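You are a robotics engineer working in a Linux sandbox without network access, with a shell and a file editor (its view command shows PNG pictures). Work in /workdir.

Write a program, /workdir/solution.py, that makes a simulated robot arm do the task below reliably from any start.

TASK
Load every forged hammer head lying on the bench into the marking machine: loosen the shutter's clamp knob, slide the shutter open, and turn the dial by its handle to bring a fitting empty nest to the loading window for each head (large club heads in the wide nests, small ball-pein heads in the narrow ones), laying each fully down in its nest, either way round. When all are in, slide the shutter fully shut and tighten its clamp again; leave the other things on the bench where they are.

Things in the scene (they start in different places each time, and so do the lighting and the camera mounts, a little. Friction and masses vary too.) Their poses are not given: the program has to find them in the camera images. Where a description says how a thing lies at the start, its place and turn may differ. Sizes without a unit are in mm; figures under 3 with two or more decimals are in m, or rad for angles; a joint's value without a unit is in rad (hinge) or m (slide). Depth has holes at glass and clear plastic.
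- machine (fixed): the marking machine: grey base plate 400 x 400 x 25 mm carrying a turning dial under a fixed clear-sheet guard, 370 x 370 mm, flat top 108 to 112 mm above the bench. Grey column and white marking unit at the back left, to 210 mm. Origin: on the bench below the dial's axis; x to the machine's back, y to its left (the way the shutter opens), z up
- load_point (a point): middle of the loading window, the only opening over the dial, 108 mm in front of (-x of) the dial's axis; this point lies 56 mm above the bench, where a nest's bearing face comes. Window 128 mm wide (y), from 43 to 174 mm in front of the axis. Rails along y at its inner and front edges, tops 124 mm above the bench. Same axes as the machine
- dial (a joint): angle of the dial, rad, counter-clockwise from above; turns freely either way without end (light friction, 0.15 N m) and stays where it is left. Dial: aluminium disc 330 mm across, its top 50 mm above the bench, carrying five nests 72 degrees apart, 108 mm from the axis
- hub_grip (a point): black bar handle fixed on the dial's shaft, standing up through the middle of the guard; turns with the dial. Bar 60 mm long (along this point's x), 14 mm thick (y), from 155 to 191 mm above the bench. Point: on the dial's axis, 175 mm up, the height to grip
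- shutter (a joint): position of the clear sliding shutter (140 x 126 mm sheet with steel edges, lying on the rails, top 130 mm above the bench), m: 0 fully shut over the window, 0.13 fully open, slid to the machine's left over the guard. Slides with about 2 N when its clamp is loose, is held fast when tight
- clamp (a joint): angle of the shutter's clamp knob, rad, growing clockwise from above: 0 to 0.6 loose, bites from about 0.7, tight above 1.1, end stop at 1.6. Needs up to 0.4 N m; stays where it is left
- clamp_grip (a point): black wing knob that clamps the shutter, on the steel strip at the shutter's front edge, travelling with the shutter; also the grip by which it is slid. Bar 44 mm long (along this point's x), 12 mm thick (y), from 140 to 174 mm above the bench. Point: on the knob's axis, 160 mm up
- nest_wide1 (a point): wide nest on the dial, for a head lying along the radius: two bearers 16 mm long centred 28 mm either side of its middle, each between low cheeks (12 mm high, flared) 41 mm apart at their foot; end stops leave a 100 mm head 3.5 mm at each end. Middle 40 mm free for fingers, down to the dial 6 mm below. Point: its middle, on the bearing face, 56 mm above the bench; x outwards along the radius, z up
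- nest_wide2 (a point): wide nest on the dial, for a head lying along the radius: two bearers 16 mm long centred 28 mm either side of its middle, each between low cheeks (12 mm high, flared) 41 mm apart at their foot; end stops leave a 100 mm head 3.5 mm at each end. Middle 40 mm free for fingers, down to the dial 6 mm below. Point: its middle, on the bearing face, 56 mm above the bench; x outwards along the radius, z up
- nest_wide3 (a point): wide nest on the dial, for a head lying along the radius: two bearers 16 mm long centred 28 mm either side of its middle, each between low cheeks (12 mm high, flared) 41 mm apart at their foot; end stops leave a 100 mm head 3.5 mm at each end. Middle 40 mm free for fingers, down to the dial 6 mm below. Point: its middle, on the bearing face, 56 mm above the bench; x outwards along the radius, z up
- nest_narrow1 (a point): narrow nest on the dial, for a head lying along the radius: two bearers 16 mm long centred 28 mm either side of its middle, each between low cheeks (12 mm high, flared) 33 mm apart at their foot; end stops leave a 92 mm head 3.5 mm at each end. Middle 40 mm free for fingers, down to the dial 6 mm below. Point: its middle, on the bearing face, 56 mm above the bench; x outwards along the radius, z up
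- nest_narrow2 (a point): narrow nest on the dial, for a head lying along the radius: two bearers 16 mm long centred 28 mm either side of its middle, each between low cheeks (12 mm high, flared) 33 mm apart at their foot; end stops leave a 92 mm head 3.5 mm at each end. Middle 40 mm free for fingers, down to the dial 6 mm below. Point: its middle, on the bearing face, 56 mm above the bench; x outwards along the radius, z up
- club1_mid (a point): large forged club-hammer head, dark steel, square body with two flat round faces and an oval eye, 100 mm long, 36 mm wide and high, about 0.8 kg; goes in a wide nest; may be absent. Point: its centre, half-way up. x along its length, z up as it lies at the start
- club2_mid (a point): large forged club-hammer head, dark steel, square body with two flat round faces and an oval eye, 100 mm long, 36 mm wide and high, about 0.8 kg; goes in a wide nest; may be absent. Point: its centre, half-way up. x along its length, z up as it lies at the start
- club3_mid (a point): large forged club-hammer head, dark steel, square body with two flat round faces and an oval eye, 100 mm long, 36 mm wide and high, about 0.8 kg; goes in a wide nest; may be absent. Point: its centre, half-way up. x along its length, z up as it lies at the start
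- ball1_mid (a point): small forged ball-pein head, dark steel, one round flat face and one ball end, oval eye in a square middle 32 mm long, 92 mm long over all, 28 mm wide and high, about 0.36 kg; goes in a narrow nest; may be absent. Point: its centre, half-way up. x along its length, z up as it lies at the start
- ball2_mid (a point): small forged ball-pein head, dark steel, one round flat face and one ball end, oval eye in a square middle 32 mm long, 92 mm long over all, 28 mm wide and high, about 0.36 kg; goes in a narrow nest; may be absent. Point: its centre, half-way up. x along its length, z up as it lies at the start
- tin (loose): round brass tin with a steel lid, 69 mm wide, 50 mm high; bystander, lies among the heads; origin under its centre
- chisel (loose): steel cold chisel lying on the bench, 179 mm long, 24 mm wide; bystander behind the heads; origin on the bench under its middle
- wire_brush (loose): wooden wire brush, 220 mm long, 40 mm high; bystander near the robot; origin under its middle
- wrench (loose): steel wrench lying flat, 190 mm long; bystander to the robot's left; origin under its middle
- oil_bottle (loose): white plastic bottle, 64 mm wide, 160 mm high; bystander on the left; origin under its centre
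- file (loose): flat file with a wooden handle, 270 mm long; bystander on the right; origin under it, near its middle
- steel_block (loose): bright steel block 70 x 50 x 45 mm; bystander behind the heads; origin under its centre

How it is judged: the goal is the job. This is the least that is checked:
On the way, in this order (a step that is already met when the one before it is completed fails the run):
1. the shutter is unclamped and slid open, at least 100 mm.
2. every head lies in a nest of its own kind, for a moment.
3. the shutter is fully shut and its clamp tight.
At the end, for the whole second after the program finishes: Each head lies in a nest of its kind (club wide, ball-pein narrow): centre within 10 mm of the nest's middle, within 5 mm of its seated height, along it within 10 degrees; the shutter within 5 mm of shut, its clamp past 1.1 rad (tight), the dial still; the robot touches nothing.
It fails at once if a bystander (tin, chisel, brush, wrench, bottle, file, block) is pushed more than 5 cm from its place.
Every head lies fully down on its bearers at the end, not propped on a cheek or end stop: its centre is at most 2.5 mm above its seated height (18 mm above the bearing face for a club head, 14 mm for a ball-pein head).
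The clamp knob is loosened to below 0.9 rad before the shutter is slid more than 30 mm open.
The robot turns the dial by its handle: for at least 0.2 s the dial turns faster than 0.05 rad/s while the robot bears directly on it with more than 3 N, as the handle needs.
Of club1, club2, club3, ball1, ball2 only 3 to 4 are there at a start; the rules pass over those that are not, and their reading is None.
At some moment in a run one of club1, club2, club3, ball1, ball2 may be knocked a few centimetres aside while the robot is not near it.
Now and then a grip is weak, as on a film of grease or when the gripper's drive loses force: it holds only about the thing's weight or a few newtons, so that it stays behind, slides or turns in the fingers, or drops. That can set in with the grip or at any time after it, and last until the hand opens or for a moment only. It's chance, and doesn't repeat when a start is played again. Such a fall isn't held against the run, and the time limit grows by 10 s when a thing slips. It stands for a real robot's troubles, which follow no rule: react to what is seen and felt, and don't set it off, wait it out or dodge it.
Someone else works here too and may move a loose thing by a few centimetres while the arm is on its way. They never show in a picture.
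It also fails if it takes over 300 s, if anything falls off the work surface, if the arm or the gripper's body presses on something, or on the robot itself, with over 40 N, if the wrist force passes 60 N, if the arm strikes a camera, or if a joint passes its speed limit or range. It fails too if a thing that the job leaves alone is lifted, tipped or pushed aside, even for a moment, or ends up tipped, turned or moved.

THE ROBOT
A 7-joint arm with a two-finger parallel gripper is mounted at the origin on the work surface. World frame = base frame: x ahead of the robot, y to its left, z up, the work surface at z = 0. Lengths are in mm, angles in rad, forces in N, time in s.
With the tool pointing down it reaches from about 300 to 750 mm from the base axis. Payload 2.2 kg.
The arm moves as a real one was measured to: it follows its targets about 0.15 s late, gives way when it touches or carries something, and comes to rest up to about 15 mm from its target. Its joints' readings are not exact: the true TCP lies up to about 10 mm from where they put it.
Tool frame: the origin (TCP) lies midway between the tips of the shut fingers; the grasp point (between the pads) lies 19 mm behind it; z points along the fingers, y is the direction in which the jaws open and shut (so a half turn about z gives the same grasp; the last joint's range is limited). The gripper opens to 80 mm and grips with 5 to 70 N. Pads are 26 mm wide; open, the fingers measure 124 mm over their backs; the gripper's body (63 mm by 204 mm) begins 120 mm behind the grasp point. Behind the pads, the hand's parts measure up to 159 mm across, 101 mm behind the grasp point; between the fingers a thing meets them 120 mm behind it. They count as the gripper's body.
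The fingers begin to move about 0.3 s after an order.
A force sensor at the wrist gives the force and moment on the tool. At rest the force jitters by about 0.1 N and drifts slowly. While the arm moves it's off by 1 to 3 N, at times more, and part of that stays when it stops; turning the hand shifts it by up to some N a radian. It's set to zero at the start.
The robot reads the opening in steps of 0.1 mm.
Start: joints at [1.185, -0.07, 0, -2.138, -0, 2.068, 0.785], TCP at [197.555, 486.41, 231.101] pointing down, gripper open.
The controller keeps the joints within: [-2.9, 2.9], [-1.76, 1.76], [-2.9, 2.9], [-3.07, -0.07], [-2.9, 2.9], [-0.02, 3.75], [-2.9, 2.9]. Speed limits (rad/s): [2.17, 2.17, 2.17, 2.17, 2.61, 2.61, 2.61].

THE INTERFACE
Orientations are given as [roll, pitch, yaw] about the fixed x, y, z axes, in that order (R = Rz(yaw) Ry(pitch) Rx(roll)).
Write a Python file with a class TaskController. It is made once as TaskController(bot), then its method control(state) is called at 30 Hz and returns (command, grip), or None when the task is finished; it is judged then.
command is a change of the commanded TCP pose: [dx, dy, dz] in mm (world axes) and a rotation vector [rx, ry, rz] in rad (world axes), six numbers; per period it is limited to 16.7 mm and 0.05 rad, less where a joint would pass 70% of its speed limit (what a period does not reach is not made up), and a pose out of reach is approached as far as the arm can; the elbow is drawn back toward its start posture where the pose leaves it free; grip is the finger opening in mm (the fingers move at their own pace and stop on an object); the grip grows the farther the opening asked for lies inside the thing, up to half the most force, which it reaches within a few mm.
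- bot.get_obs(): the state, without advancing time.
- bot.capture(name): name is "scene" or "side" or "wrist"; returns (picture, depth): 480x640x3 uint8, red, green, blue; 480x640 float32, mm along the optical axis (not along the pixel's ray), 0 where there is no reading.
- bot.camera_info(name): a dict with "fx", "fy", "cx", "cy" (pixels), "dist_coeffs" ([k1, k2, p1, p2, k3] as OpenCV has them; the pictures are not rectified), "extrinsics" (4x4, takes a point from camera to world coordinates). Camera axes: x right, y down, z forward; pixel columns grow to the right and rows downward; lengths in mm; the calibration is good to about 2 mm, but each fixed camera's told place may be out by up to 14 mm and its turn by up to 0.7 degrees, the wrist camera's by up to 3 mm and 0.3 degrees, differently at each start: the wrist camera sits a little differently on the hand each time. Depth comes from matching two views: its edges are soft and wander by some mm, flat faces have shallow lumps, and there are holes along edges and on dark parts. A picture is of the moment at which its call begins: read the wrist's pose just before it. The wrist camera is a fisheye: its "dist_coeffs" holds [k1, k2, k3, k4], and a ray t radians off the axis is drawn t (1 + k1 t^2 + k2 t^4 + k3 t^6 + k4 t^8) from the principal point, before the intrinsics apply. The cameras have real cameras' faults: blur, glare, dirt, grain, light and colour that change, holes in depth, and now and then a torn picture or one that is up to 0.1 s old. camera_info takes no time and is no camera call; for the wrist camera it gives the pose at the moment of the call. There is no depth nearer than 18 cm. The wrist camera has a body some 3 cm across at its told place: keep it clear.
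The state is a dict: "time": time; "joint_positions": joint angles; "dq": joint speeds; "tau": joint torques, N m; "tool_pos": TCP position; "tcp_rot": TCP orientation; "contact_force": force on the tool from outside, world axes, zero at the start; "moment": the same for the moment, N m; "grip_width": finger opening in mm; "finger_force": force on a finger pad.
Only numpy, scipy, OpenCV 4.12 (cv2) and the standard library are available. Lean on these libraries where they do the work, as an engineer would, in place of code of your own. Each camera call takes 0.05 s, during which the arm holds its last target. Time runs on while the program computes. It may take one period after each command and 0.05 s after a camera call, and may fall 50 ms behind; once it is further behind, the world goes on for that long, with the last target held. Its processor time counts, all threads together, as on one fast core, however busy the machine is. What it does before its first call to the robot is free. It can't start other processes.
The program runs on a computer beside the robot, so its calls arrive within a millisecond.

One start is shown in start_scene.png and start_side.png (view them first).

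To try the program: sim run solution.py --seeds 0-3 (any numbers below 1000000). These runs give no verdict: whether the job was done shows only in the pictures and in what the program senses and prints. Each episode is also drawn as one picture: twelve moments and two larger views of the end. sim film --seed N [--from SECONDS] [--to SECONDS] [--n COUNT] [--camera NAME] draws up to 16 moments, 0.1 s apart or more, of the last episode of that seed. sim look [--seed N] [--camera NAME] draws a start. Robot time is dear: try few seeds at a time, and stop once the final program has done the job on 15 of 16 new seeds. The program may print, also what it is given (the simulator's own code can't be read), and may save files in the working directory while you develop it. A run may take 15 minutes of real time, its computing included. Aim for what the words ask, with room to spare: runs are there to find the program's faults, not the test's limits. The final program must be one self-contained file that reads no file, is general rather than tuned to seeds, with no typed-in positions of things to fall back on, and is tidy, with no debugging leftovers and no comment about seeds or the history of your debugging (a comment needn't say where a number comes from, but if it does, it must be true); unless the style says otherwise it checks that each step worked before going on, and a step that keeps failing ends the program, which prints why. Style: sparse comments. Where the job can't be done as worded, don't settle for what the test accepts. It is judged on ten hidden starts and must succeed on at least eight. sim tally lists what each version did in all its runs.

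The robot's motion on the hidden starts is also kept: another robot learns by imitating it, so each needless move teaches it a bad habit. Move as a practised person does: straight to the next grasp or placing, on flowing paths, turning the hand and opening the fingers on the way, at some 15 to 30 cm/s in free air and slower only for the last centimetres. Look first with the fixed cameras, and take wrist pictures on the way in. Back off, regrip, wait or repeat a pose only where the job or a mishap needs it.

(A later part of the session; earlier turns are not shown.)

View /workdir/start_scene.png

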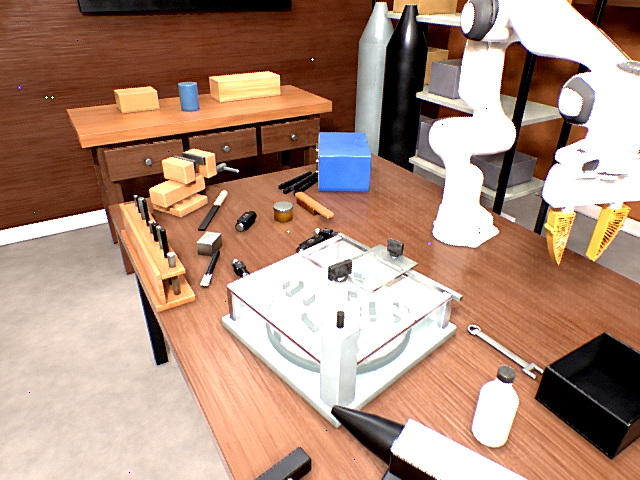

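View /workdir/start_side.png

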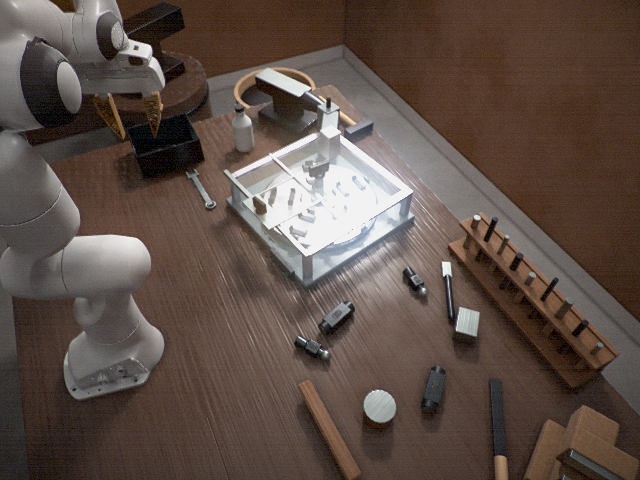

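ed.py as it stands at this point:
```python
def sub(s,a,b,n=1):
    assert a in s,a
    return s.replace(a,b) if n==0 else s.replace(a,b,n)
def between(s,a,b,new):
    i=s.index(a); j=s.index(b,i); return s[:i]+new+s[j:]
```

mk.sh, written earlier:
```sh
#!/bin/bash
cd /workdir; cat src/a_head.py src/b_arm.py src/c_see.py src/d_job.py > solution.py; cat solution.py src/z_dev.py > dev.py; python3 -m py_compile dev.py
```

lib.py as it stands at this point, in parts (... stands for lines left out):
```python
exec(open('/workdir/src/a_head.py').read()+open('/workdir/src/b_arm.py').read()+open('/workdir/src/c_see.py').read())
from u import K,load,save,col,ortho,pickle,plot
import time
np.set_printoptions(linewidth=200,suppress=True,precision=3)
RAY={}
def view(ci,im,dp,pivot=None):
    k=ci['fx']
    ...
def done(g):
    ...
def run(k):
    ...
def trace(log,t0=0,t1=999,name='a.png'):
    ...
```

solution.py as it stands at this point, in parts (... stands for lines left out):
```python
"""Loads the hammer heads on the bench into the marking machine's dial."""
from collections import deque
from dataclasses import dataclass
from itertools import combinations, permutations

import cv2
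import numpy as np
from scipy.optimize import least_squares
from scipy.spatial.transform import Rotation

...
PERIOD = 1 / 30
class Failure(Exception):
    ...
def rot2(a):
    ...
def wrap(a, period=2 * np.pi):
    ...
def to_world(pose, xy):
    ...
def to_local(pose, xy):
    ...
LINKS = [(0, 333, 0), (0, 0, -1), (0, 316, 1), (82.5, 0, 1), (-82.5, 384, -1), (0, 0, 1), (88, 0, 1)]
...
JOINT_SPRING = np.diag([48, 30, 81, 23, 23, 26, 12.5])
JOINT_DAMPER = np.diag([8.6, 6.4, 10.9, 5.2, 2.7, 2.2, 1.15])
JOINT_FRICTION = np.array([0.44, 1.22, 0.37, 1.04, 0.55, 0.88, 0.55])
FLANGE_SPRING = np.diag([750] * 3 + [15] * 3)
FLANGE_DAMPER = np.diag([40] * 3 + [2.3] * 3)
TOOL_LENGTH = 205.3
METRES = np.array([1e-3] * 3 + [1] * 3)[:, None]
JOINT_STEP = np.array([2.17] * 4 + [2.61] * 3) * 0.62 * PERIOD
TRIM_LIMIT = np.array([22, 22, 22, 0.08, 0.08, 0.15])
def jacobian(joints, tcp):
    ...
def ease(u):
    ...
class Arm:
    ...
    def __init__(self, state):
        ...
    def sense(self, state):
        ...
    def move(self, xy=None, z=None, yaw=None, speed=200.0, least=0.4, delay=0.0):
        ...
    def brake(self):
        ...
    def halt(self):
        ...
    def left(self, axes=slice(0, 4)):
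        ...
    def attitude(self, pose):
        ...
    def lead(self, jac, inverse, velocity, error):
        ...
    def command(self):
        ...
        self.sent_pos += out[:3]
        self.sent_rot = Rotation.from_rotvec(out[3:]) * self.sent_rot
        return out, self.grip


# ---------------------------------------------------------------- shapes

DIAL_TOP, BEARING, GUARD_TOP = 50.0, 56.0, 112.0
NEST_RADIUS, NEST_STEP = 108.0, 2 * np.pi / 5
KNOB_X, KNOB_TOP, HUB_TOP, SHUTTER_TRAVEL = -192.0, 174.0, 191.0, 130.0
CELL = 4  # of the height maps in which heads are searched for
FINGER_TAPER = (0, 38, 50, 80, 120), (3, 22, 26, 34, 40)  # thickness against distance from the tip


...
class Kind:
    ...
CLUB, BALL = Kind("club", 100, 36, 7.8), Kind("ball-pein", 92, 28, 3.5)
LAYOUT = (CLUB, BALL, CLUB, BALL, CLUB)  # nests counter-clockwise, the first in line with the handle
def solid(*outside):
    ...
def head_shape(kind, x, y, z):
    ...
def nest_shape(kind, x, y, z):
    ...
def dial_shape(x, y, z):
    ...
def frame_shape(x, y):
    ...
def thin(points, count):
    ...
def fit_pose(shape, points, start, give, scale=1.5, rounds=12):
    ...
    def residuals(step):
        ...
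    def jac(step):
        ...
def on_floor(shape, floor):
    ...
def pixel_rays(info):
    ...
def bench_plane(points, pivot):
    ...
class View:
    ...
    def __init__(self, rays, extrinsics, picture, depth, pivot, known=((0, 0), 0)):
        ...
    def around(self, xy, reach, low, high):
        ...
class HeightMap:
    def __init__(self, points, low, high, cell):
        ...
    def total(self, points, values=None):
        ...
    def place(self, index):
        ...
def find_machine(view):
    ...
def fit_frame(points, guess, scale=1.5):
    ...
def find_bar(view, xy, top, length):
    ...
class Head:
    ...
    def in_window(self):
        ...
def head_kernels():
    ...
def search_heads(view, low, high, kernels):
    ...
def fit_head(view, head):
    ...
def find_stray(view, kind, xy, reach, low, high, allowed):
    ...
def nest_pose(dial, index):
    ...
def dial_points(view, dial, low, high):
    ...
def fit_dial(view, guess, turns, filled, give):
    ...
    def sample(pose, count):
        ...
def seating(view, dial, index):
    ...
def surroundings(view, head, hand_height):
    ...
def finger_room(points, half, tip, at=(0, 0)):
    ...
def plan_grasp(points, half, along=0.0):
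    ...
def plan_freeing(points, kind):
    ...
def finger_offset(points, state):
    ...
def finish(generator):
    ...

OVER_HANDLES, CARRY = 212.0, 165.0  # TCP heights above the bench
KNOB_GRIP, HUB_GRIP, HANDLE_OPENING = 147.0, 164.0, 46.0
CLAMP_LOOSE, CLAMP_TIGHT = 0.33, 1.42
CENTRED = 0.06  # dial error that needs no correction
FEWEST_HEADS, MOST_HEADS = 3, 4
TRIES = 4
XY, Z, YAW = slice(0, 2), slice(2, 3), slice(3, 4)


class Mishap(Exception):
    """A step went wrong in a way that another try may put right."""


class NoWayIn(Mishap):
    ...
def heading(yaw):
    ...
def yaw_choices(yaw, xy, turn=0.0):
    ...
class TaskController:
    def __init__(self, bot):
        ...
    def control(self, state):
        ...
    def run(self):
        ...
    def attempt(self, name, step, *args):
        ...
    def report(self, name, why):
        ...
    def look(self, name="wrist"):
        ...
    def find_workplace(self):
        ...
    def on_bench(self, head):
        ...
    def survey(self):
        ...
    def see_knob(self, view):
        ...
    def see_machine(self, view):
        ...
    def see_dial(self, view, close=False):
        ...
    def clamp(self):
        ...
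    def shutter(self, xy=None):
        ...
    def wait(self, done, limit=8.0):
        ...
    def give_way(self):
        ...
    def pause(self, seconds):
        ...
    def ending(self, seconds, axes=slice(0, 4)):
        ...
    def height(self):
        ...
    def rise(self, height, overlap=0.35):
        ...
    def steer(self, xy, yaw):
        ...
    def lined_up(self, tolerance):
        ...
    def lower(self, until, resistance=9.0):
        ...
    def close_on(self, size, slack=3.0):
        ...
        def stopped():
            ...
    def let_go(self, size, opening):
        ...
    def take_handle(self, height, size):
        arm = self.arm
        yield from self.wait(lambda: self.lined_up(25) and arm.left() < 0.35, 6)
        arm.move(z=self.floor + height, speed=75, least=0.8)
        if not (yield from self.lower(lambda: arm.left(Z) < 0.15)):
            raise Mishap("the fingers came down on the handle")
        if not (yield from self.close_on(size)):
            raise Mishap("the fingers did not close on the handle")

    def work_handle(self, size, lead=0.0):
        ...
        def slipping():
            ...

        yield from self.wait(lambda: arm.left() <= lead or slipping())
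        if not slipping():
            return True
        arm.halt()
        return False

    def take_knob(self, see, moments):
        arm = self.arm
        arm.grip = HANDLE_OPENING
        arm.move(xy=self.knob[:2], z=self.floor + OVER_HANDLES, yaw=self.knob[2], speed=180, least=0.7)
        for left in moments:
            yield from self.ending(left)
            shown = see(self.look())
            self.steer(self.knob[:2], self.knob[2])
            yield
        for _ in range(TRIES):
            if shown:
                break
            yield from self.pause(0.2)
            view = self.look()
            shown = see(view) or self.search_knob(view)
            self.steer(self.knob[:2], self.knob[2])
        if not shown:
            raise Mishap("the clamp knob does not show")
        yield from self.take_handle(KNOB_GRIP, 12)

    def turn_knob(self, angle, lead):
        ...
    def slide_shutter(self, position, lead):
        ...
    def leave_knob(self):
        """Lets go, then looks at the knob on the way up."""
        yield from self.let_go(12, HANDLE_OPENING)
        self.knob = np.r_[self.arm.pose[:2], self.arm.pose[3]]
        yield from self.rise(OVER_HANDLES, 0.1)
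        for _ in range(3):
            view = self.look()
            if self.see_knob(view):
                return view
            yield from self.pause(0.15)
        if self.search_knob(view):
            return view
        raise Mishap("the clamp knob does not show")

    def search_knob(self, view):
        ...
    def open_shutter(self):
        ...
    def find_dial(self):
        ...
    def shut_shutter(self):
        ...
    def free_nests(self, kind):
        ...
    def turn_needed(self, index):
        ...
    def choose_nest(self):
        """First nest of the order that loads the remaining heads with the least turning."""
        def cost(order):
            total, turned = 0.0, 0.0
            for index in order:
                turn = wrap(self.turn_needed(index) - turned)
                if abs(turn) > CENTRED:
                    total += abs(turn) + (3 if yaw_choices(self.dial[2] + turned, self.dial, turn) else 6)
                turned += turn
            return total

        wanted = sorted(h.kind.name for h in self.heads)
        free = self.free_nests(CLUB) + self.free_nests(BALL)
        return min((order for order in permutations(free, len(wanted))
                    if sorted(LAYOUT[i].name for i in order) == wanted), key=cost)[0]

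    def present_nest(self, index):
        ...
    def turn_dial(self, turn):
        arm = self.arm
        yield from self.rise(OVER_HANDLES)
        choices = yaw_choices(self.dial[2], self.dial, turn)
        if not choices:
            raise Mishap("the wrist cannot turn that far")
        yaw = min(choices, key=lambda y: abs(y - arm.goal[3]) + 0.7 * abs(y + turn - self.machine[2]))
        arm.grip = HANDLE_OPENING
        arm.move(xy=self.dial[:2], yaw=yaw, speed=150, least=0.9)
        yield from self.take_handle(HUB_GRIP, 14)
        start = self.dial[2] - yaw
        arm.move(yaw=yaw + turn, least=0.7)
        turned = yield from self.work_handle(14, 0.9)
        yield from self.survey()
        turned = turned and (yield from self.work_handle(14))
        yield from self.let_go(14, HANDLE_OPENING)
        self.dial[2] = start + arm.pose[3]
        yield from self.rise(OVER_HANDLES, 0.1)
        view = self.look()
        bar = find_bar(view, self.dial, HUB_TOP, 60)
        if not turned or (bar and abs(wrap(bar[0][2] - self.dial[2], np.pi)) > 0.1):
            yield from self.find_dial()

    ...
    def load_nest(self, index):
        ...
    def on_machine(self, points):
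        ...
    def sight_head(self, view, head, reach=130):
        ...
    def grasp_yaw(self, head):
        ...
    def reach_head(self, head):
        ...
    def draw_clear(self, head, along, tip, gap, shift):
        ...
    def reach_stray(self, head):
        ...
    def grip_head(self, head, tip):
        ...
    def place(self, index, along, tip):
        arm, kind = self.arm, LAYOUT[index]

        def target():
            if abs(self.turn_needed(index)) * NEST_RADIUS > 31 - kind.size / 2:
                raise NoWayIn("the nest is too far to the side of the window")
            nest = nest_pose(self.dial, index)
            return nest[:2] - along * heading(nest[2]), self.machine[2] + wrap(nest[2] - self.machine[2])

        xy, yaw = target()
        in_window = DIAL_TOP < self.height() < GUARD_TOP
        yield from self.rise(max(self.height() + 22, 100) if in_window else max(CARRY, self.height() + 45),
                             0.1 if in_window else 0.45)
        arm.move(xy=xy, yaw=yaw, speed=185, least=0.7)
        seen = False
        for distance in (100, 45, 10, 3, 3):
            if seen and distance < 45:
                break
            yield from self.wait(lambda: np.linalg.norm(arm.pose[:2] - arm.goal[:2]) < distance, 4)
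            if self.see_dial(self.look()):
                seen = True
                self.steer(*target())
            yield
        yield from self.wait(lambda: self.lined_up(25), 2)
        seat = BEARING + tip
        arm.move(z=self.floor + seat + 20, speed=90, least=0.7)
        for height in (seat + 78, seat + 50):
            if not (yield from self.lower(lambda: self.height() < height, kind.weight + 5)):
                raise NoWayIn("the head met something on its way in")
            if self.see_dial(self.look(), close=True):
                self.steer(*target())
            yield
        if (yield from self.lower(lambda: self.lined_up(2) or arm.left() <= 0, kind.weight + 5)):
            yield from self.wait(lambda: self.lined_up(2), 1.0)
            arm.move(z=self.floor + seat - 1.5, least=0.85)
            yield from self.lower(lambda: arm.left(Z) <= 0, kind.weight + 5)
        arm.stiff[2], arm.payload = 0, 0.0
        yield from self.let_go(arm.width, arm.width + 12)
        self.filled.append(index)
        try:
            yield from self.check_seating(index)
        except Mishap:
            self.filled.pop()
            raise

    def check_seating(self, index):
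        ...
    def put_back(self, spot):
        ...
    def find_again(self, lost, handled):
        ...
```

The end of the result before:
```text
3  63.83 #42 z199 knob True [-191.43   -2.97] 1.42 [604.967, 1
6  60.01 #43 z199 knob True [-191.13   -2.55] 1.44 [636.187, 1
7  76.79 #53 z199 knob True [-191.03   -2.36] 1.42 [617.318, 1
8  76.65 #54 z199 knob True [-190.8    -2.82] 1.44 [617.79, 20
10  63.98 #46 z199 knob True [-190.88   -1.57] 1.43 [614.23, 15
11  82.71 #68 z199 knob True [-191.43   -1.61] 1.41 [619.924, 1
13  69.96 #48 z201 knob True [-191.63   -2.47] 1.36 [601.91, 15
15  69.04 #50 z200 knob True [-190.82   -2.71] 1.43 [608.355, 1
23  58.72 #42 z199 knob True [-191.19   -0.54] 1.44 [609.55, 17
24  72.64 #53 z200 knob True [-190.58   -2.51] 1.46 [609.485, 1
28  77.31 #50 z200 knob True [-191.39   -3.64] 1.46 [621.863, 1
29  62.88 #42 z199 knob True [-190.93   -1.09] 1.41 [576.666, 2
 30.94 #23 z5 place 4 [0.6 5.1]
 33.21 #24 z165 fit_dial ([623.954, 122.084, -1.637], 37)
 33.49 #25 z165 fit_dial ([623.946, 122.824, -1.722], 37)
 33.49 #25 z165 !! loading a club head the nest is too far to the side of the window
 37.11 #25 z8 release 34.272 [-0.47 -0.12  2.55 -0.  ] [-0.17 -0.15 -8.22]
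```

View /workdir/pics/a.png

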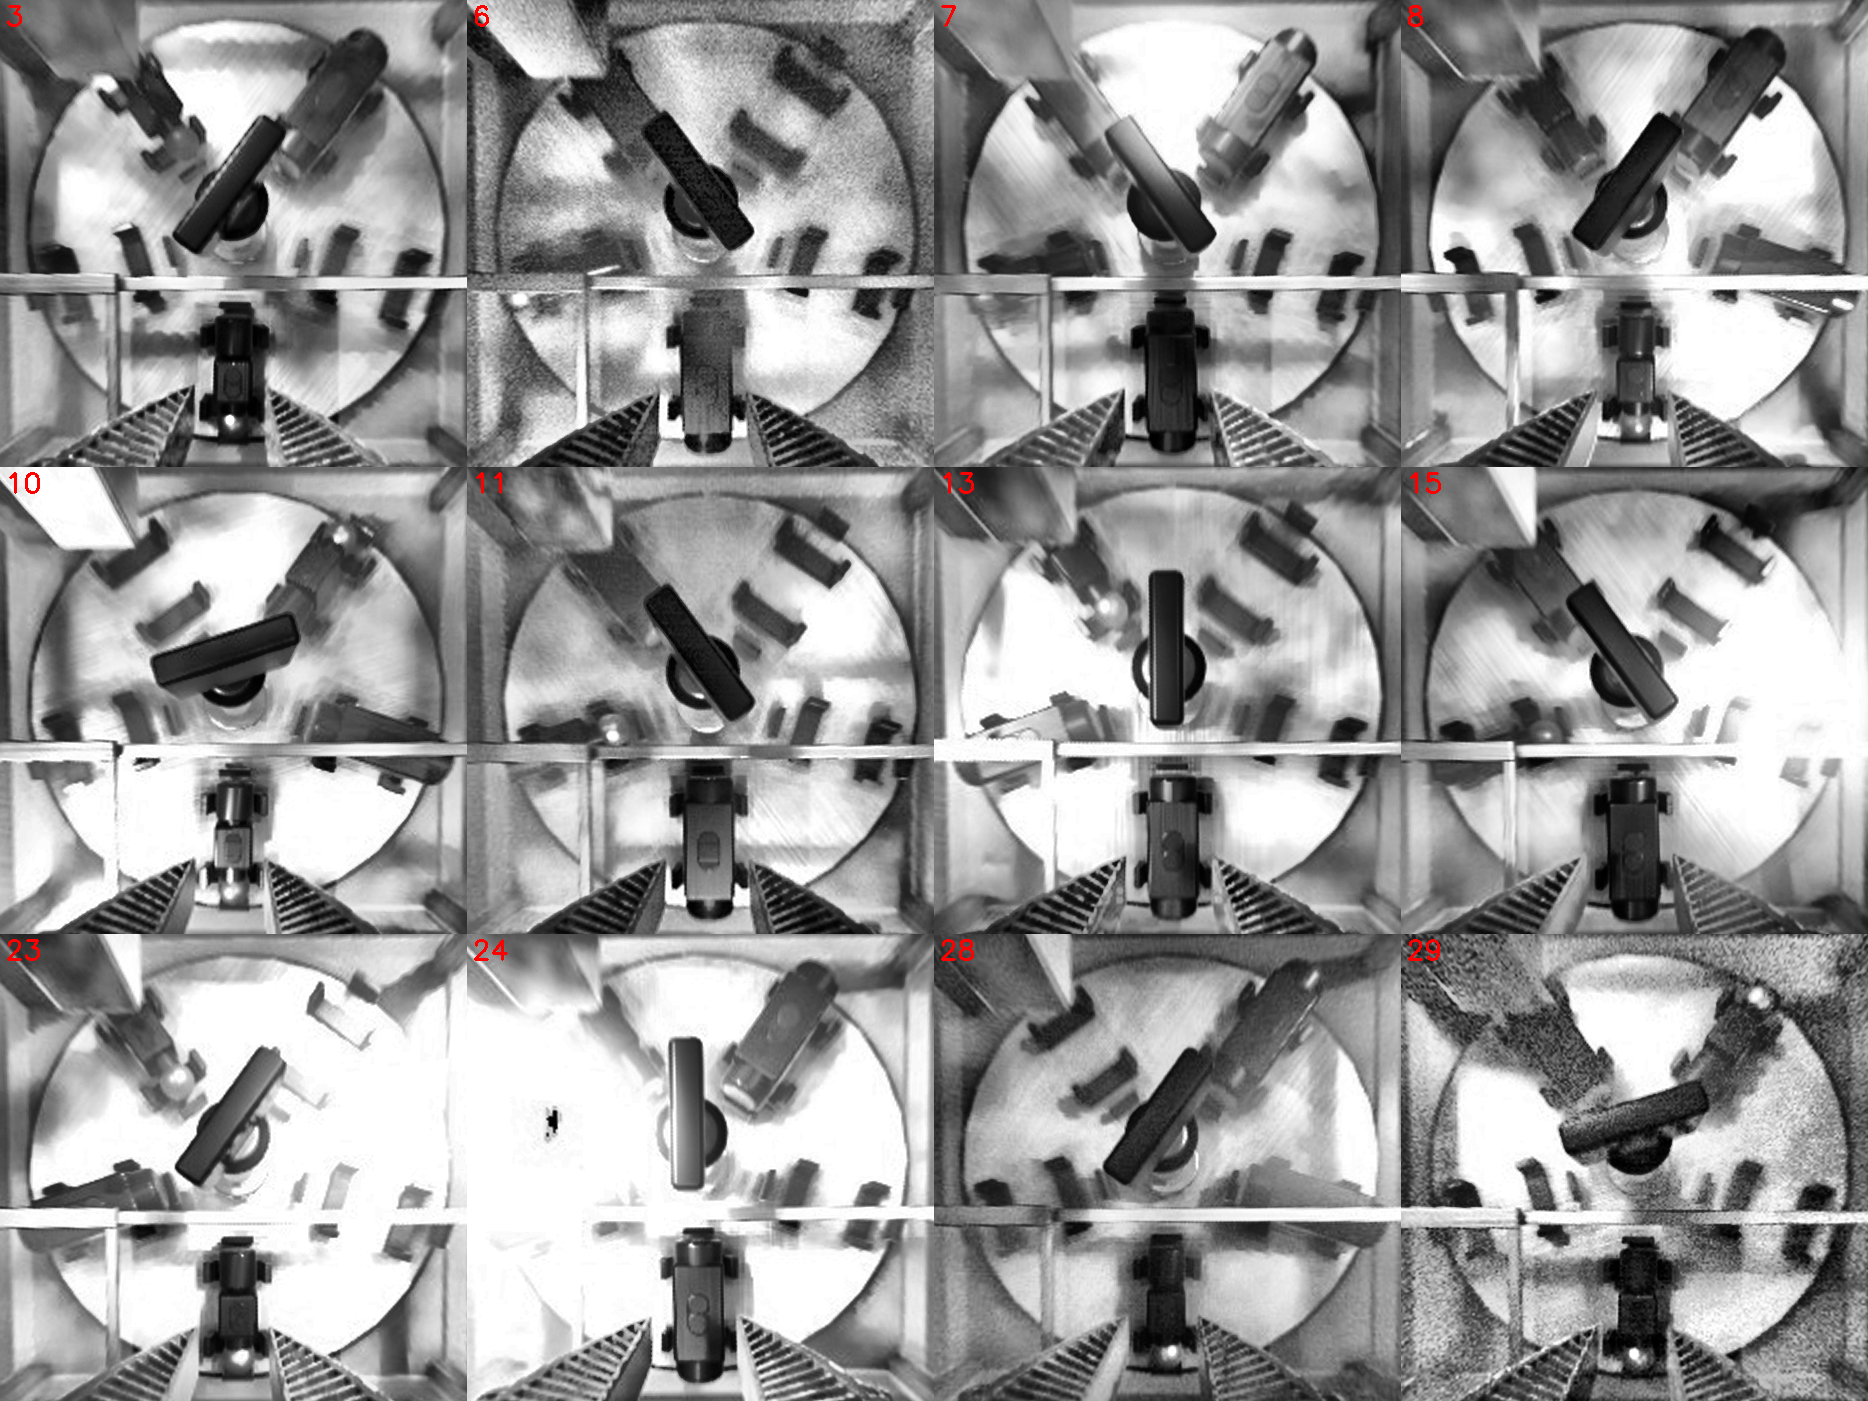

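```bash
cd /workdir; python3 - <<'E'
from ed import *
s=open('src/d_job.py').read()
s=sub(s,"self.lined_up(25) and arm.left() < 0.35, 6","self.lined_up(50) and arm.left() < 0.42, 6")
s=sub(s,"        yield from self.wait(lambda: self.lined_up(25), 2)\n","        yield from self.wait(lambda: self.lined_up(40) and arm.left() < 0.42, 3)\n")
s=sub(s,"    def take_knob(",'''    def clear_handle(self):
        """Lifts the open hand until the handle is far enough off to show in depth."""
        self.arm.stiff[:] = 1
        self.arm.move(z=self.floor + OVER_HANDLES + 12, least=0.85)
        yield from self.wait(lambda: self.height() > 194, 2)

    def take_knob(''')
s=sub(s,"self.arm.pose[3]]\n        yield from self.rise(OVER_HANDLES, 0.1)\n","self.arm.pose[3]]\n        yield from self.clear_handle()\n")
s=sub(s,"start + arm.pose[3]\n        yield from self.rise(OVER_HANDLES, 0.1)\n","start + arm.pose[3]\n        yield from self.clear_handle()\n")
s=sub(s,"            if self.see_dial(self.look(), close=True):\n","            view = self.look()\n            if self.see_dial(view, close=True) or self.see_dial(view):\n")
s=sub(s,"np.r_[self.arm.pose[:2], self.arm.pose[3]]","self.arm.pose[[0, 1, 3]]")
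s=sub(s,"XY, Z, YAW = slice(0, 2), slice(2, 3), slice(3, 4)","XY, Z = slice(0, 2), slice(2, 3)")
open('src/d_job.py','w').write(s)
s=open('src/a_head.py').read()
s=sub(s,"combinations, permutations","permutations"); open('src/a_head.py','w').write(s)
s=open('src/c_see.py').read()
s=sub(s,"DIAL_TOP, BEARING, GUARD_TOP = 50.0, 56.0, 112.0","DIAL_TOP, BEARING, GUARD_TOP = 50.0, 56.0, 112.0"); open('src/c_see.py','w').write(s)
E
./mk.sh; sed -n '/the job/,$p' solution.py | head -420; awk 'length>120' solution.py
```

```bash
cd /workdir; sed -n '/the job/,$p' solution.py | tail -n +421
```

```text
# ---------------------------------------------------------------- the job

OVER_HANDLES, CARRY = 212.0, 165.0  # TCP heights above the bench
KNOB_GRIP, HUB_GRIP, HANDLE_OPENING = 147.0, 164.0, 46.0
CLAMP_LOOSE, CLAMP_TIGHT = 0.33, 1.42
CENTRED = 0.06  # dial error that needs no correction
FEWEST_HEADS, MOST_HEADS = 3, 4
TRIES = 4
XY, Z = slice(0, 2), slice(2, 3)


class Mishap(Exception):
    """A step went wrong in a way that another try may put right."""


class NoWayIn(Mishap):
    """The held head cannot go into its nest as things stand."""


def heading(yaw):
    return np.array([np.cos(yaw), np.sin(yaw)])


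def yaw_choices(yaw, xy, turn=0.0):
    """The half turns of a grasp yaw that keep the last joint in range, also after a further turn."""
    azimuth = np.arctan2(xy[1], xy[0])
    first = azimuth + wrap(yaw - azimuth, np.pi)
    return [y for y in first + np.pi * np.arange(-1, 2)
            if all(-1.88 < end - azimuth < 3.5 for end in (y, y + turn))]


class TaskController:
    def __init__(self, bot):
        self.bot = bot
        self.kernels = head_kernels()
        self.rays = {name: pixel_rays(bot.camera_info(name)) for name in ("scene", "side", "wrist")}
        self.arm = None
        self.floor = None  # bench height under the hand, as the joint readings have it
        self.camera_errors = []  # of the wrist camera's mount, along the jaws
        self.machine = self.side_machine = self.dial = self.handle = self.knob = self.shut_at = None
        self.heads, self.not_heads, self.filled = [], [], []
        self.held = None
        self.job = self.run()

    def control(self, state):
        self.arm = self.arm or Arm(state)
        self.arm.sense(state)
        try:
            next(self.job)
        except StopIteration:
            return None
        except (Failure, Mishap) as why:
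            print(f"Stopped: {why}.")
            return None
        return self.arm.command()

    def run(self):
        yield from self.find_workplace()
        yield from self.attempt("opening the shutter", self.open_shutter)
        while self.heads:
            yield from self.load_nest(self.choose_nest())
        if len(self.filled) < FEWEST_HEADS:
            raise Failure(f"only {len(self.filled)} heads could be found")
        yield from self.attempt("shutting the shutter", self.shut_shutter)
        yield from self.wait(lambda: self.arm.left() <= 0)
        print(f"Done: {len(self.filled)} heads loaded, shutter shut and clamped.")

    def attempt(self, name, step, *args):
        for _ in range(TRIES):
            try:
                return (yield from step(*args))
            except Mishap as why:
                last = self.report(name, why)
            if self.height() < OVER_HANDLES - 25:
                self.arm.brake()
                yield from self.let_go(25, HANDLE_OPENING)
                yield from self.rise(OVER_HANDLES, 0.1)
        raise Failure(f"{name} failed {TRIES} times, last because {last}")

    def report(self, name, why):
        print(f"{self.arm.time:.1f} s, {name}: {why}")
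        return why

    # ---- looking

    def look(self, name="wrist"):
        arm = self.arm
        state = self.bot.get_obs()
        pos = state["tool_pos"]
        extrinsics = np.array(self.bot.camera_info(name)["extrinsics"], float)
        picture, depth = self.bot.capture(name)
        if name != "wrist":
            view = View(self.rays[name], extrinsics, picture, depth, extrinsics[:3, 3])
        else:
            error = np.median(self.camera_errors or [0])
            extrinsics[:3, 3] -= arm.rot.apply([0, error, 0])
            turn = rot2(np.arctan2(pos[1], pos[0]))
            view = View(self.rays[name], extrinsics, picture, depth, pos, (turn @ arm.lean, self.floor or 0))
            if state["grip_width"] > 40 and abs(state["grip_width"] - arm.grip) < 1:
                offset = finger_offset(view.nearest, state)
                if offset is not None:
                    self.camera_errors.append(error + offset)
            if view.plane and self.floor is None:
                self.floor, arm.lean = view.floor, view.tilt @ turn
            elif view.plane:
                # A late picture shows the bench at a wrong height, so each counts only a little.
                self.floor += np.clip(0.7 * (view.floor - self.floor), -1, 1)
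                arm.lean = arm.lean + np.clip(0.5 * (view.tilt @ turn - arm.lean), -0.003, 0.003)
        arm.sense(self.bot.get_obs())
        return view

    def find_workplace(self):
        for _ in range(TRIES):
            if self.floor is None:
                self.look()
            views = [self.look(name) for name in ("side", "scene")]
            poses = [find_machine(view) for view in views]
            if poses[0] is not None and self.floor is not None:
                break
            yield
        else:
            raise Failure("the cameras do not show the bench and the machine")
        self.side_machine = poses[0]
        agreeing = [p for p in poses if p is not None and np.linalg.norm(p[:2] - poses[0][:2]) < 50]
        self.machine = np.mean(agreeing, 0)
        self.knob = np.r_[to_world(self.machine, [KNOB_X, 0]), self.machine[2] - 1.35]
        bar = find_bar(views[0], poses[0], HUB_TOP, 60)
        self.handle = bar and bar[0][2]

    def on_bench(self, head):
        """Within reach, and not a part of the machine's base."""
        x, y = to_local(self.machine, head.pose[:2])
        return max(abs(x + 8) - 8, abs(y)) > 210 and 250 < np.linalg.norm(head.pose[:2]) < 775

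    def survey(self):
        """Updates the list of heads on the bench from the side camera."""
        view = self.look("side")
        yield
        found = yield from search_heads(view, (100, -720), (800, 100), self.kernels)
        seen = []
        for head in found:
            local = to_local(self.side_machine, head.pose[:2])
            head.pose = np.r_[to_world(self.machine, local), head.pose[2] + self.machine[2] - self.side_machine[2]]
            if self.on_bench(head) and all(np.linalg.norm(head.pose[:2] - p) > 30 for p in self.not_heads):
                seen.append(head)
        if len(seen) < len(self.heads):
            seen += [old for old in self.heads if not any(
                new.kind is old.kind and np.linalg.norm(new.pose[:2] - old.pose[:2]) < 60 for new in seen)]
        self.heads = []
        for head in seen:
            if (sum(h.kind is head.kind for h in self.heads) < len(self.free_nests(head.kind))
                    and len(self.heads) + len(self.filled) < MOST_HEADS):
                self.heads.append(head)

    def see_knob(self, view):
        """Updates the knob's pose from a wrist view and says whether it showed."""
        bar = find_bar(view, self.knob, KNOB_TOP, 44)
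        if bar is None:
            return False
        (*xy, yaw), whole = bar
        if not whole:
            xy = to_world(bar[0], [to_local(bar[0], self.knob[:2])[0], 0])
        self.knob = np.r_[xy, self.machine[2] - 0.8 + wrap(yaw - self.machine[2] + 0.8, np.pi)]
        return True

    def see_machine(self, view):
        pose = fit_frame(view.around(self.machine, 300, 116, 126), self.machine, 2.5)
        if pose is not None:
            self.knob[:2] = to_world(pose, to_local(self.machine, self.knob[:2]))
            self.machine = pose
        bar = find_bar(view, self.machine, HUB_TOP, 60)
        if bar and bar[1]:
            self.handle = bar[0][2]
        return self.see_knob(view)

    def see_dial(self, view, close=False):
        """Updates the dial's pose. Close up too little shows to tell its angle, so that is kept."""
        turns = np.arange(-0.54, 0.55, 0.03)
        if close:
            pose = fit_dial(view, self.dial, [0], self.filled, (1.5, 1.5, 0.002))
        elif self.dial is not None:
            pose = fit_dial(view, self.dial, turns, self.filled, (3, 3, 0.03))
        elif self.handle is not None:
            turns = turns[abs(turns) < 0.2]
            pose = fit_dial(view, np.r_[self.machine[:2], self.handle], np.r_[turns, turns + np.pi], [], (3, 3, 0.03))
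        else:
            return False
        if pose is None or np.linalg.norm(pose[:2] - self.machine[:2]) > 10:
            return False
        self.dial = pose
        return True

    def clamp(self):
        return self.machine[2] - self.knob[2]

    def shutter(self, xy=None):
        return to_local(self.machine, self.knob[:2] if xy is None else xy)[1] - (self.shut_at or 0.0)

    # ---- moving

    def wait(self, done, limit=8.0):
        """Lets the arm go on until done() holds, watching a held head; False if time ran out."""
        arm, end = self.arm, self.arm.time + limit
        while not done():
            if arm.time > end:
                return False
            if self.held and arm.width < self.held.size - 7:
                raise Mishap("the head slipped out of the fingers")
            if np.linalg.norm(arm.force) > 32:
                yield from self.give_way()
                raise Mishap("the hand met too much force")
            yield
        return True

    def give_way(self):
        self.arm.halt()
        away = self.arm.pose[:3] + 0.1 * self.arm.force
        self.arm.move(xy=away[:2], z=away[2], least=0.2)
        for _ in range(15):
            yield

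    def pause(self, seconds):
        yield from self.wait(lambda: False, seconds)

    def ending(self, seconds, axes=slice(0, 4)):
        yield from self.wait(lambda: self.arm.left(axes) <= seconds)

    def height(self):
        return self.arm.pose[2] - self.floor

    def rise(self, height, overlap=0.35):
        """Starts going straight up and returns when a sideways move may blend in."""
        self.arm.stiff[:] = 1
        if self.arm.goal[2] < self.floor + height - 3:
            self.arm.move(z=self.floor + height, speed=160, least=0.65)
        yield from self.ending(overlap, Z)

    def steer(self, xy, yaw):
        """Bends the moves under way towards a corrected target."""
        arm = self.arm
        arm.move(xy=xy, yaw=arm.goal[3] + wrap(yaw - arm.goal[3], np.pi), speed=70, least=max(0.4, arm.left(XY)))

    def lined_up(self, tolerance):
        arm = self.arm
        return np.linalg.norm(arm.pose[:2] - arm.goal[:2]) < tolerance and abs(arm.pose[3] - arm.goal[3]) < tolerance / 50

    def lower(self, until, resistance=9.0):
        """Waits on a descent; False, with the descent stopped, if something pushes back."""
        arm, unloaded = self.arm, self.arm.force[2]
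        yield from self.wait(lambda: until() or arm.force[2] - unloaded > resistance or arm.pose[2] - arm.expected[2] > 12)
        if until():
            return True
        arm.halt()
        return False

    def close_on(self, size, slack=3.0):
        """Shuts the fingers; True once they rest on something of this size."""
        arm, widths = self.arm, deque(maxlen=4)
        arm.grip, begun = max(size - 14.0, 0.0), arm.time + 0.4

        def stopped():
            widths.append(arm.width)
            touching = arm.state["finger_force"] > 2
            if touching:
                arm.stiff[:3] = 0
            return arm.time > begun and abs(widths[0] - arm.width) < 0.4 and (touching or arm.width < size - 5)

        yield from self.wait(stopped, 2.0)
        return -5 < arm.width - size < slack

    def let_go(self, size, opening):
        self.held, self.arm.payload, self.arm.grip = None, 0.0, opening
        yield from self.wait(lambda: self.arm.width > min(size + 5, opening - 1), 1.5)

    # ---- handles

    def take_handle(self, height, size):
        arm = self.arm
        yield from self.wait(lambda: self.lined_up(50) and arm.left() < 0.42, 6)
        arm.move(z=self.floor + height, speed=75, least=0.8)
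        if not (yield from self.lower(lambda: arm.left(Z) < 0.15)):
            raise Mishap("the fingers came down on the handle")
        if not (yield from self.close_on(size)):
            raise Mishap("the fingers did not close on the handle")

    def work_handle(self, size, lead=0.0):
        """Waits for the moves under way; False if the handle forces the fingers or holds the hand back."""
        arm = self.arm

        def slipping():
            return abs(arm.width - size + 1) > 4.5 or np.linalg.norm(arm.force) > 25

        yield from self.wait(lambda: arm.left() <= lead or slipping())
        if not slipping():
            return True
        arm.halt()
        return False

    def clear_handle(self):
        """Lifts the open hand until the handle is far enough off to show in depth."""
        self.arm.stiff[:] = 1
        self.arm.move(z=self.floor + OVER_HANDLES + 12, least=0.85)
        yield from self.wait(lambda: self.height() > 194, 2)

    def take_knob(self, see, moments):
        arm = self.arm
        arm.grip = HANDLE_OPENING
        arm.move(xy=self.knob[:2], z=self.floor + OVER_HANDLES, yaw=self.knob[2], speed=180, least=0.7)
        for left in moments:
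            yield from self.ending(left)
            shown = see(self.look())
            self.steer(self.knob[:2], self.knob[2])
            yield
        for _ in range(TRIES):
            if shown:
                break
            yield from self.pause(0.2)
            view = self.look()
            shown = see(view) or self.search_knob(view)
            self.steer(self.knob[:2], self.knob[2])
        if not shown:
            raise Mishap("the clamp knob does not show")
        yield from self.take_handle(KNOB_GRIP, 12)

    def turn_knob(self, angle, lead):
        self.arm.move(yaw=self.machine[2] - angle, least=0.5)
        return (yield from self.work_handle(12, lead))

    def slide_shutter(self, position, lead):
        arm = self.arm
        along = heading(self.machine[2] + np.pi / 2)
        arm.move(xy=arm.goal[:2] + along * (position - self.shutter(arm.goal[:2])), speed=105, least=0.5)
        return (yield from self.work_handle(12, lead))

    def leave_knob(self):
        """Lets go, then looks at the knob on the way up."""
        yield from self.let_go(12, HANDLE_OPENING)
        self.knob = self.arm.pose[[0, 1, 3]]
        yield from self.clear_handle()
        for _ in range(3):
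            view = self.look()
            if self.see_knob(view):
                return view
            yield from self.pause(0.15)
        if self.search_knob(view):
            return view
        raise Mishap("the clamp knob does not show")

    def search_knob(self, view):
        expected = self.knob.copy()
        for y in np.arange(0, SHUTTER_TRAVEL + 1, 13):
            self.knob[:2] = to_world(self.machine, [KNOB_X, y])
            if self.see_knob(view):
                return self.see_knob(view)
        self.knob = expected
        return False

    def open_shutter(self):
        yield from self.take_knob(self.see_machine, (0.8, 0.3))
        if self.shut_at is None:
            self.shut_at = self.shutter()
        if (yield from self.turn_knob(CLAMP_LOOSE, 0.15)):
            yield from self.slide_shutter(SHUTTER_TRAVEL + 5, 0.05)
        for _ in range(TRIES):
            if len(self.heads) < FEWEST_HEADS:
                yield from self.survey()
        view = yield from self.leave_knob()
        if self.shutter() < SHUTTER_TRAVEL - 7:
            raise Mishap(f"the shutter is only {self.shutter():.0f} mm open")
        if not self.see_dial(view):
            yield from self.find_dial()

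    def find_dial(self):
        """Looks straight into the window when the dial was not made out in passing."""
        yield from self.rise(OVER_HANDLES + 15)
        self.arm.move(xy=to_world(self.machine, [-120, 0]), yaw=self.machine[2], least=0.8)
        yield from self.ending(0)
        for _ in range(TRIES):
            yield from self.pause(0.2)
            view = self.look()
            bar = find_bar(view, self.machine, HUB_TOP, 60)
            if bar and self.dial is None:
                self.handle = bar[0][2]
            elif bar:
                self.dial[2] += wrap(bar[0][2] - self.dial[2], np.pi)
            if self.see_dial(view):
                return
        raise Failure("the nests cannot be made out through the window")

    def shut_shutter(self):
        yield from self.rise(OVER_HANDLES)
        yield from self.take_knob(self.see_knob, (0.1,))
        going = True
        if self.shutter() > 2.5:
            if self.clamp() > 0.55:
                going = yield from self.turn_knob(CLAMP_LOOSE, 0.15)
            going = going and (yield from self.slide_shutter(-5, 0))
            going = going and (yield from self.wait(lambda: self.shutter(self.arm.pose[:2]) < 4, 0.6))
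        if going:
            yield from self.turn_knob(CLAMP_TIGHT, 0)
        yield from self.leave_knob()
        if self.shutter() > 3 or self.clamp() < 1.22:
            raise Mishap(f"the shutter stands {self.shutter():.1f} mm open, its clamp at {self.clamp():.2f} rad")

    # ---- dial

    def free_nests(self, kind):
        return [i for i in range(5) if LAYOUT[i] is kind and i not in self.filled]

    def turn_needed(self, index):
        return wrap(self.machine[2] - nest_pose(self.dial, index)[2])

    def choose_nest(self):
        """First nest of the order that loads the remaining heads with the least turning."""
        def cost(order):
            total, turned = 0.0, 0.0
            for index in order:
                turn = wrap(self.turn_needed(index) - turned)
                if abs(turn) > CENTRED:
                    total += abs(turn) + (3 if yaw_choices(self.dial[2] + turned, self.dial, turn) else 6)
        return np.linalg.norm(arm.pose[:2] - arm.goal[:2]) < tolerance and abs(arm.pose[3] - arm.goal[3]) < tolerance / 50
        yield from self.wait(lambda: until() or arm.force[2] - unloaded > resistance or arm.pose[2] - arm.expected[2] > 12)
            if guess.kind is head.kind and self.on_bench(guess) and all(np.linalg.norm(guess.pose[:2] - p) > 20 for p in others):
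```

```text
                turned += turn
            return total

        wanted = sorted(h.kind.name for h in self.heads)
        free = self.free_nests(CLUB) + self.free_nests(BALL)
        return min((order for order in permutations(free, len(wanted))
                    if sorted(LAYOUT[i].name for i in order) == wanted), key=cost)[0]

    def present_nest(self, index):
        turn = self.turn_needed(index)
        if abs(turn) < CENTRED:
            return
        if not yaw_choices(self.dial[2], self.dial, turn):
            yield from self.turn_dial(turn / 2)
        yield from self.turn_dial(self.turn_needed(index))
        if abs(self.turn_needed(index)) > 1.4 * CENTRED:
            raise Mishap("the nest did not come to the window")

    def turn_dial(self, turn):
        arm = self.arm
        yield from self.rise(OVER_HANDLES)
        choices = yaw_choices(self.dial[2], self.dial, turn)
        if not choices:
            raise Mishap("the wrist cannot turn that far")
        yaw = min(choices, key=lambda y: abs(y - arm.goal[3]) + 0.7 * abs(y + turn - self.machine[2]))
        arm.grip = HANDLE_OPENING
        arm.move(xy=self.dial[:2], yaw=yaw, speed=150, least=0.9)
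        yield from self.take_handle(HUB_GRIP, 14)
        start = self.dial[2] - yaw
        arm.move(yaw=yaw + turn, least=0.7)
        turned = yield from self.work_handle(14, 0.9)
        yield from self.survey()
        turned = turned and (yield from self.work_handle(14))
        yield from self.let_go(14, HANDLE_OPENING)
        self.dial[2] = start + arm.pose[3]
        yield from self.clear_handle()
        view = self.look()
        bar = find_bar(view, self.dial, HUB_TOP, 60)
        if not turned or (bar and abs(wrap(bar[0][2] - self.dial[2], np.pi)) > 0.1):
            yield from self.find_dial()

    # ---- heads

    def load_nest(self, index):
        kind, stray, spot = LAYOUT[index], None, None
        for _ in range(TRIES + 3):
            head, stray = stray, None
            if head is None:
                yield from self.attempt("turning the dial", self.present_nest, index)
                choices = [h for h in self.heads if h.kind is kind]
                if not choices:
                    return
                head = min(choices, key=lambda h: np.linalg.norm(h.pose[:2] - self.machine[:2]))
                self.heads = [h for h in self.heads if h is not head]
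            try:
                grasp = yield from (self.reach_stray(head) if head.base else self.reach_head(head))
                if grasp is None:
                    raise Mishap("the head is not where it was seen")
                hold = yield from self.grip_head(*grasp)
                spot = spot if head.base else self.arm.pose.copy()
                try:
                    return (yield from self.place(index, *hold))
                except NoWayIn as why:
                    last = self.report(f"loading a {kind.name} head", why)
                    yield from self.put_back(spot)
            except Mishap as why:
                last = self.report(f"loading a {kind.name} head", why)
                stray = yield from self.attempt("looking for the head", self.find_again, head, spot is not None)
        raise Failure(f"loading a {kind.name} head kept failing, last because {last}")

    def on_machine(self, points):
        """Which points may belong to a head lying on the guard or in the window."""
        x, y = to_local(self.machine, points[:, :2]).T
        z = points[:, 2]
        window = (abs(x + 108) < 63) & (abs(y) < 61)
        for index in self.filled:
            u, v = abs(to_local(nest_pose(self.dial, index), points[:, :2]).T)
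            window &= (u > 54) | (v > 22)
        guard = (abs(x + 15) < 215) & (abs(y) < 215) & (np.hypot(x, y) > 36) & ((x < 35) | (y < 35))
        return (window & (z < 108)) | (guard & (z > 133) & (np.hypot(*(points[:, :2] - self.knob[:2]).T) > 30))

    def sight_head(self, view, head, reach=130):
        """The head near where it was last seen, or None."""
        fitted = fit_head(view, head)
        if fitted and fitted.score > 0.9:
            return fitted
        near = finish(search_heads(view, head.pose[:2] - reach, head.pose[:2] + reach, self.kernels))
        others = [h.pose[:2] for h in self.heads]
        for guess in sorted(near, key=lambda h: np.linalg.norm(h.pose[:2] - head.pose[:2])):
            if guess.kind is head.kind and self.on_bench(guess) and all(np.linalg.norm(guess.pose[:2] - p) > 20 for p in others):
                fitted = fit_head(view, guess)
                if fitted and fitted.score > 0.8:
                    return fitted
        return None

    def grasp_yaw(self, head):
        return min(yaw_choices(head.pose[2], head.pose),
                   key=lambda y: abs(y - self.arm.goal[3]) + abs(y - self.machine[2]))

    def reach_head(self, head):
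        """Brings the open fingers over a head on the bench; returns it and the tip height to grip at."""
        arm, yaw = self.arm, self.grasp_yaw(head)
        arm.grip = head.kind.size + 22
        if np.linalg.norm(head.pose[:2] - arm.goal[:2]) > 12 or abs(yaw - arm.goal[3]) > 0.2:
            travel = arm.move(xy=head.pose[:2], yaw=yaw, speed=185, least=0.7)
            arm.move(z=self.floor + 145, least=max(0.6 * travel, 0.6), delay=0.45 * travel)
            yield from self.ending(0.5)

        # Pictures on the way in, until one taken low agrees with the one before.
        misses, around = 0, []
        for _ in range(20):
            view = self.look()
            found = self.sight_head(view, head)
            if found is None:
                misses += 1
                if misses == 4:
                    return None
            else:
                shift = np.linalg.norm(found.pose[:2] - head.pose[:2])
                found.pose[2] = head.pose[2] + wrap(found.pose[2] - head.pose[2], np.pi)
                head = found
                self.steer(head.pose[:2], head.pose[2])
                points, half = surroundings(view, head, self.height())
                around = (around[-3:] if shift < 8 else []) + [points]
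                tip, gap = plan_grasp(np.vstack(around), half)
                freeing = gap < 1 and shift < 2.5 and plan_freeing(np.vstack(around), head.kind)
                if freeing:
                    yield from self.draw_clear(head, *freeing)
                    around = []
                    continue
                if self.height() < 132:
                    arm.grip = 2 * (half + max(gap, 3))
                if shift < 2.5 and self.height() < 98:
                    return head, tip
                yield from self.wait(lambda: np.linalg.norm(arm.ref[:2] - arm.goal[:2]) < 14, 2)
                low = self.floor + (44 if shift < 2.5 and gap >= 1 else 66)
                if abs(arm.goal[2] - low) > 5:
                    arm.move(z=low, speed=95, least=0.8)
            yield from self.pause(0.22)
        raise Mishap("the head was not seen steadily")

    def draw_clear(self, head, along, tip, gap, shift):
        """Takes a hemmed-in head by its free end and draws it into the open."""
        arm, size = self.arm, head.kind.size
        self.report(f"loading a {head.kind.name} head", "no room for the fingers, drawing it clear")
        arm.grip = size + 2 * max(gap, 3)
        self.steer(to_world(head.pose, [along, 0]), head.pose[2])
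        yield from self.wait(lambda: arm.left(XY) <= 0 and arm.width < arm.grip + 3, 2)
        arm.move(z=self.floor + tip, speed=70, least=0.9)
        if not ((yield from self.lower(lambda: arm.left(Z) < 0.1)) and (yield from self.close_on(size - 6, 9))):
            raise Mishap("the head's free end could not be gripped")
        arm.stiff[:2] = 1
        arm.move(xy=to_world(head.pose, shift + [along, 0]), least=1.0)
        yield from self.ending(0)
        yield from self.let_go(arm.width, size + 10)
        head.pose[:2] = to_world(head.pose, shift)
        yield from self.rise(105, 0.3)
        arm.move(xy=head.pose[:2], least=0.5)
        yield from self.ending(0)

    def reach_stray(self, head):
        """The same for a head that fell or sits askew on the machine."""
        arm = self.arm
        x, y = to_local(self.machine, head.pose[:2])
        if head.in_window and abs(y) > 12:
            turn = np.arctan2(y, -x)
            yield from self.turn_dial(turn)
            head.pose = np.r_[to_world(self.machine, rot2(turn) @ [x, y]), head.pose[2] + turn]
        yield from self.rise(OVER_HANDLES)
        yaw, arm.grip = self.grasp_yaw(head), 66.0
        arm.move(xy=head.pose[:2] - 30 * heading(yaw), yaw=yaw, speed=150, least=0.6)
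        yield from self.ending(0)
        yield from self.pause(0.3)
        view = self.look()
        self.see_dial(view)
        rough = find_stray(view, head.kind, head.pose[:2], 80, 72, 178, self.on_machine)
        if rough is None:
            return None
        fitted = fit_head(view, rough)
        head = fitted if fitted and fitted.score > 0.9 else rough
        points, half = surroundings(view, head, self.height())
        tip, gap = plan_grasp(points, half)
        arm.grip = 2 * (half + np.clip(gap, 4, 6 if head.in_window else 11))
        self.steer(head.pose[:2], head.pose[2])
        yield from self.ending(0.1)
        arm.move(z=self.floor + head.base + 35, speed=70, least=0.8)
        if not (yield from self.lower(lambda: arm.left(Z) < 0.3)):
            raise Mishap("the fingers came down on something")
        return head, tip

    def grip_head(self, head, tip):
        """Returns the head's offset along the hand's x and the height of the tips above its base."""
        arm, kind = self.arm, head.kind
        yield from self.wait(lambda: self.lined_up(5) and arm.width < arm.grip + 9, 1.5)
        arm.move(z=self.floor + head.base + tip, speed=55, least=max(arm.left(Z) + 0.45, 0.7))
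        if not (yield from self.lower(lambda: arm.left(Z) < 0.1)):
            raise Mishap("the fingers came down on something")
        if not (yield from self.close_on(kind.size, 0.45 * kind.size if head.base else 4)):
            raise Mishap("the fingers did not close on the head")
        self.held, arm.payload = kind, kind.weight
        return (head.pose[:2] - arm.pose[:2]) @ heading(arm.pose[3]), self.height() - head.base

    def place(self, index, along, tip):
        arm, kind = self.arm, LAYOUT[index]

        def target():
            if abs(self.turn_needed(index)) * NEST_RADIUS > 31 - kind.size / 2:
                raise NoWayIn("the nest is too far to the side of the window")
            nest = nest_pose(self.dial, index)
            return nest[:2] - along * heading(nest[2]), self.machine[2] + wrap(nest[2] - self.machine[2])

        xy, yaw = target()
        in_window = DIAL_TOP < self.height() < GUARD_TOP
        yield from self.rise(max(self.height() + 22, 100) if in_window else max(CARRY, self.height() + 45),
                             0.1 if in_window else 0.45)
        arm.move(xy=xy, yaw=yaw, speed=185, least=0.7)
        seen = False
        for distance in (100, 45, 10, 3, 3):
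            if seen and distance < 45:
                break
            yield from self.wait(lambda: np.linalg.norm(arm.pose[:2] - arm.goal[:2]) < distance, 4)
            if self.see_dial(self.look()):
                seen = True
                self.steer(*target())
            yield
        yield from self.wait(lambda: self.lined_up(40) and arm.left() < 0.42, 3)
        seat = BEARING + tip
        arm.move(z=self.floor + seat + 20, speed=90, least=0.7)
        for height in (seat + 78, seat + 50):
            if not (yield from self.lower(lambda: self.height() < height, kind.weight + 5)):
                raise NoWayIn("the head met something on its way in")
            view = self.look()
            if self.see_dial(view, close=True) or self.see_dial(view):
                self.steer(*target())
            yield
        if (yield from self.lower(lambda: self.lined_up(2) or arm.left() <= 0, kind.weight + 5)):
            yield from self.wait(lambda: self.lined_up(2), 1.0)
            arm.move(z=self.floor + seat - 1.5, least=0.85)
            yield from self.lower(lambda: arm.left(Z) <= 0, kind.weight + 5)
        arm.stiff[2], arm.payload = 0, 0.0
        yield from self.let_go(arm.width, arm.width + 12)
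        self.filled.append(index)
        try:
            yield from self.check_seating(index)
        except Mishap:
            self.filled.pop()
            raise

    def check_seating(self, index):
        arm = self.arm
        yield from self.rise(OVER_HANDLES, 0.6)
        if not self.heads:
            yield from self.survey()
        yield from self.wait(lambda: self.height() > 135)
        for _ in range(3):
            view = self.look()
            excess = seating(view, self.dial, index)
            if excess and -3.5 < excess[0] < 1.8 and excess[1] < 3:
                self.see_dial(view)
                return
            arm.grip = 70.0
            yield from self.pause(0.35)
        raise Mishap("the head does not lie fully down in its nest")

    def put_back(self, spot):
        """Lays the held head down where it was picked up."""
        arm, kind = self.arm, self.held
        yield from self.rise(CARRY, 0.1)
        arm.move(xy=spot[:2], yaw=spot[3], speed=185, least=0.8)
        yield from self.ending(0.3)
        arm.move(z=spot[2] + 20, speed=120, least=0.8)
        arm.move(z=spot[2], least=0.8, delay=arm.left(Z) - 0.4)
        yield from self.lower(lambda: arm.left(Z) <= 0, kind.weight + 5)
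        arm.stiff[2] = 0
        yield from self.let_go(arm.width, arm.width + 12)
        self.heads.append(Head(kind, spot[[0, 1, 3]]))
        yield from self.rise(OVER_HANDLES)

    def find_again(self, lost, handled):
        """Opens the hand and looks for a lost head; one on the machine is returned, others are listed."""
        arm, kind = self.arm, lost.kind
        spot = arm.pose[:2].copy()
        near_machine = max(abs(to_local(self.machine, spot))) < 290
        arm.brake()
        yield from self.let_go(kind.size, max(arm.grip, kind.size + 10))
        yield from self.rise(OVER_HANDLES if near_machine else 120, 0.25)
        arm.grip = kind.size + 22
        for back in (0, 60):
            if back:
                yield from self.rise(OVER_HANDLES)
                arm.move(xy=spot - back * heading(arm.goal[3]), least=0.7)
            yield from self.ending(0)
            yield from self.pause(0.15)
            view = self.look()
            head = find_stray(view, kind, spot, 220, 72, 178, self.on_machine) if near_machine else None
            if head:
                return head
            yield
            head = self.sight_head(view, Head(kind, np.r_[spot, arm.pose[3]]), 220)
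            if head:
                self.heads.append(head)
                return None
        if not handled:
            self.not_heads.append(lost.pose[:2])
        known = sum(h.kind is kind for h in self.heads)
        yield from self.survey()
        if sum(h.kind is kind for h in self.heads) <= known and handled:
            raise Failure(f"a {kind.name} head fell where the cameras cannot find it")
        return None
```

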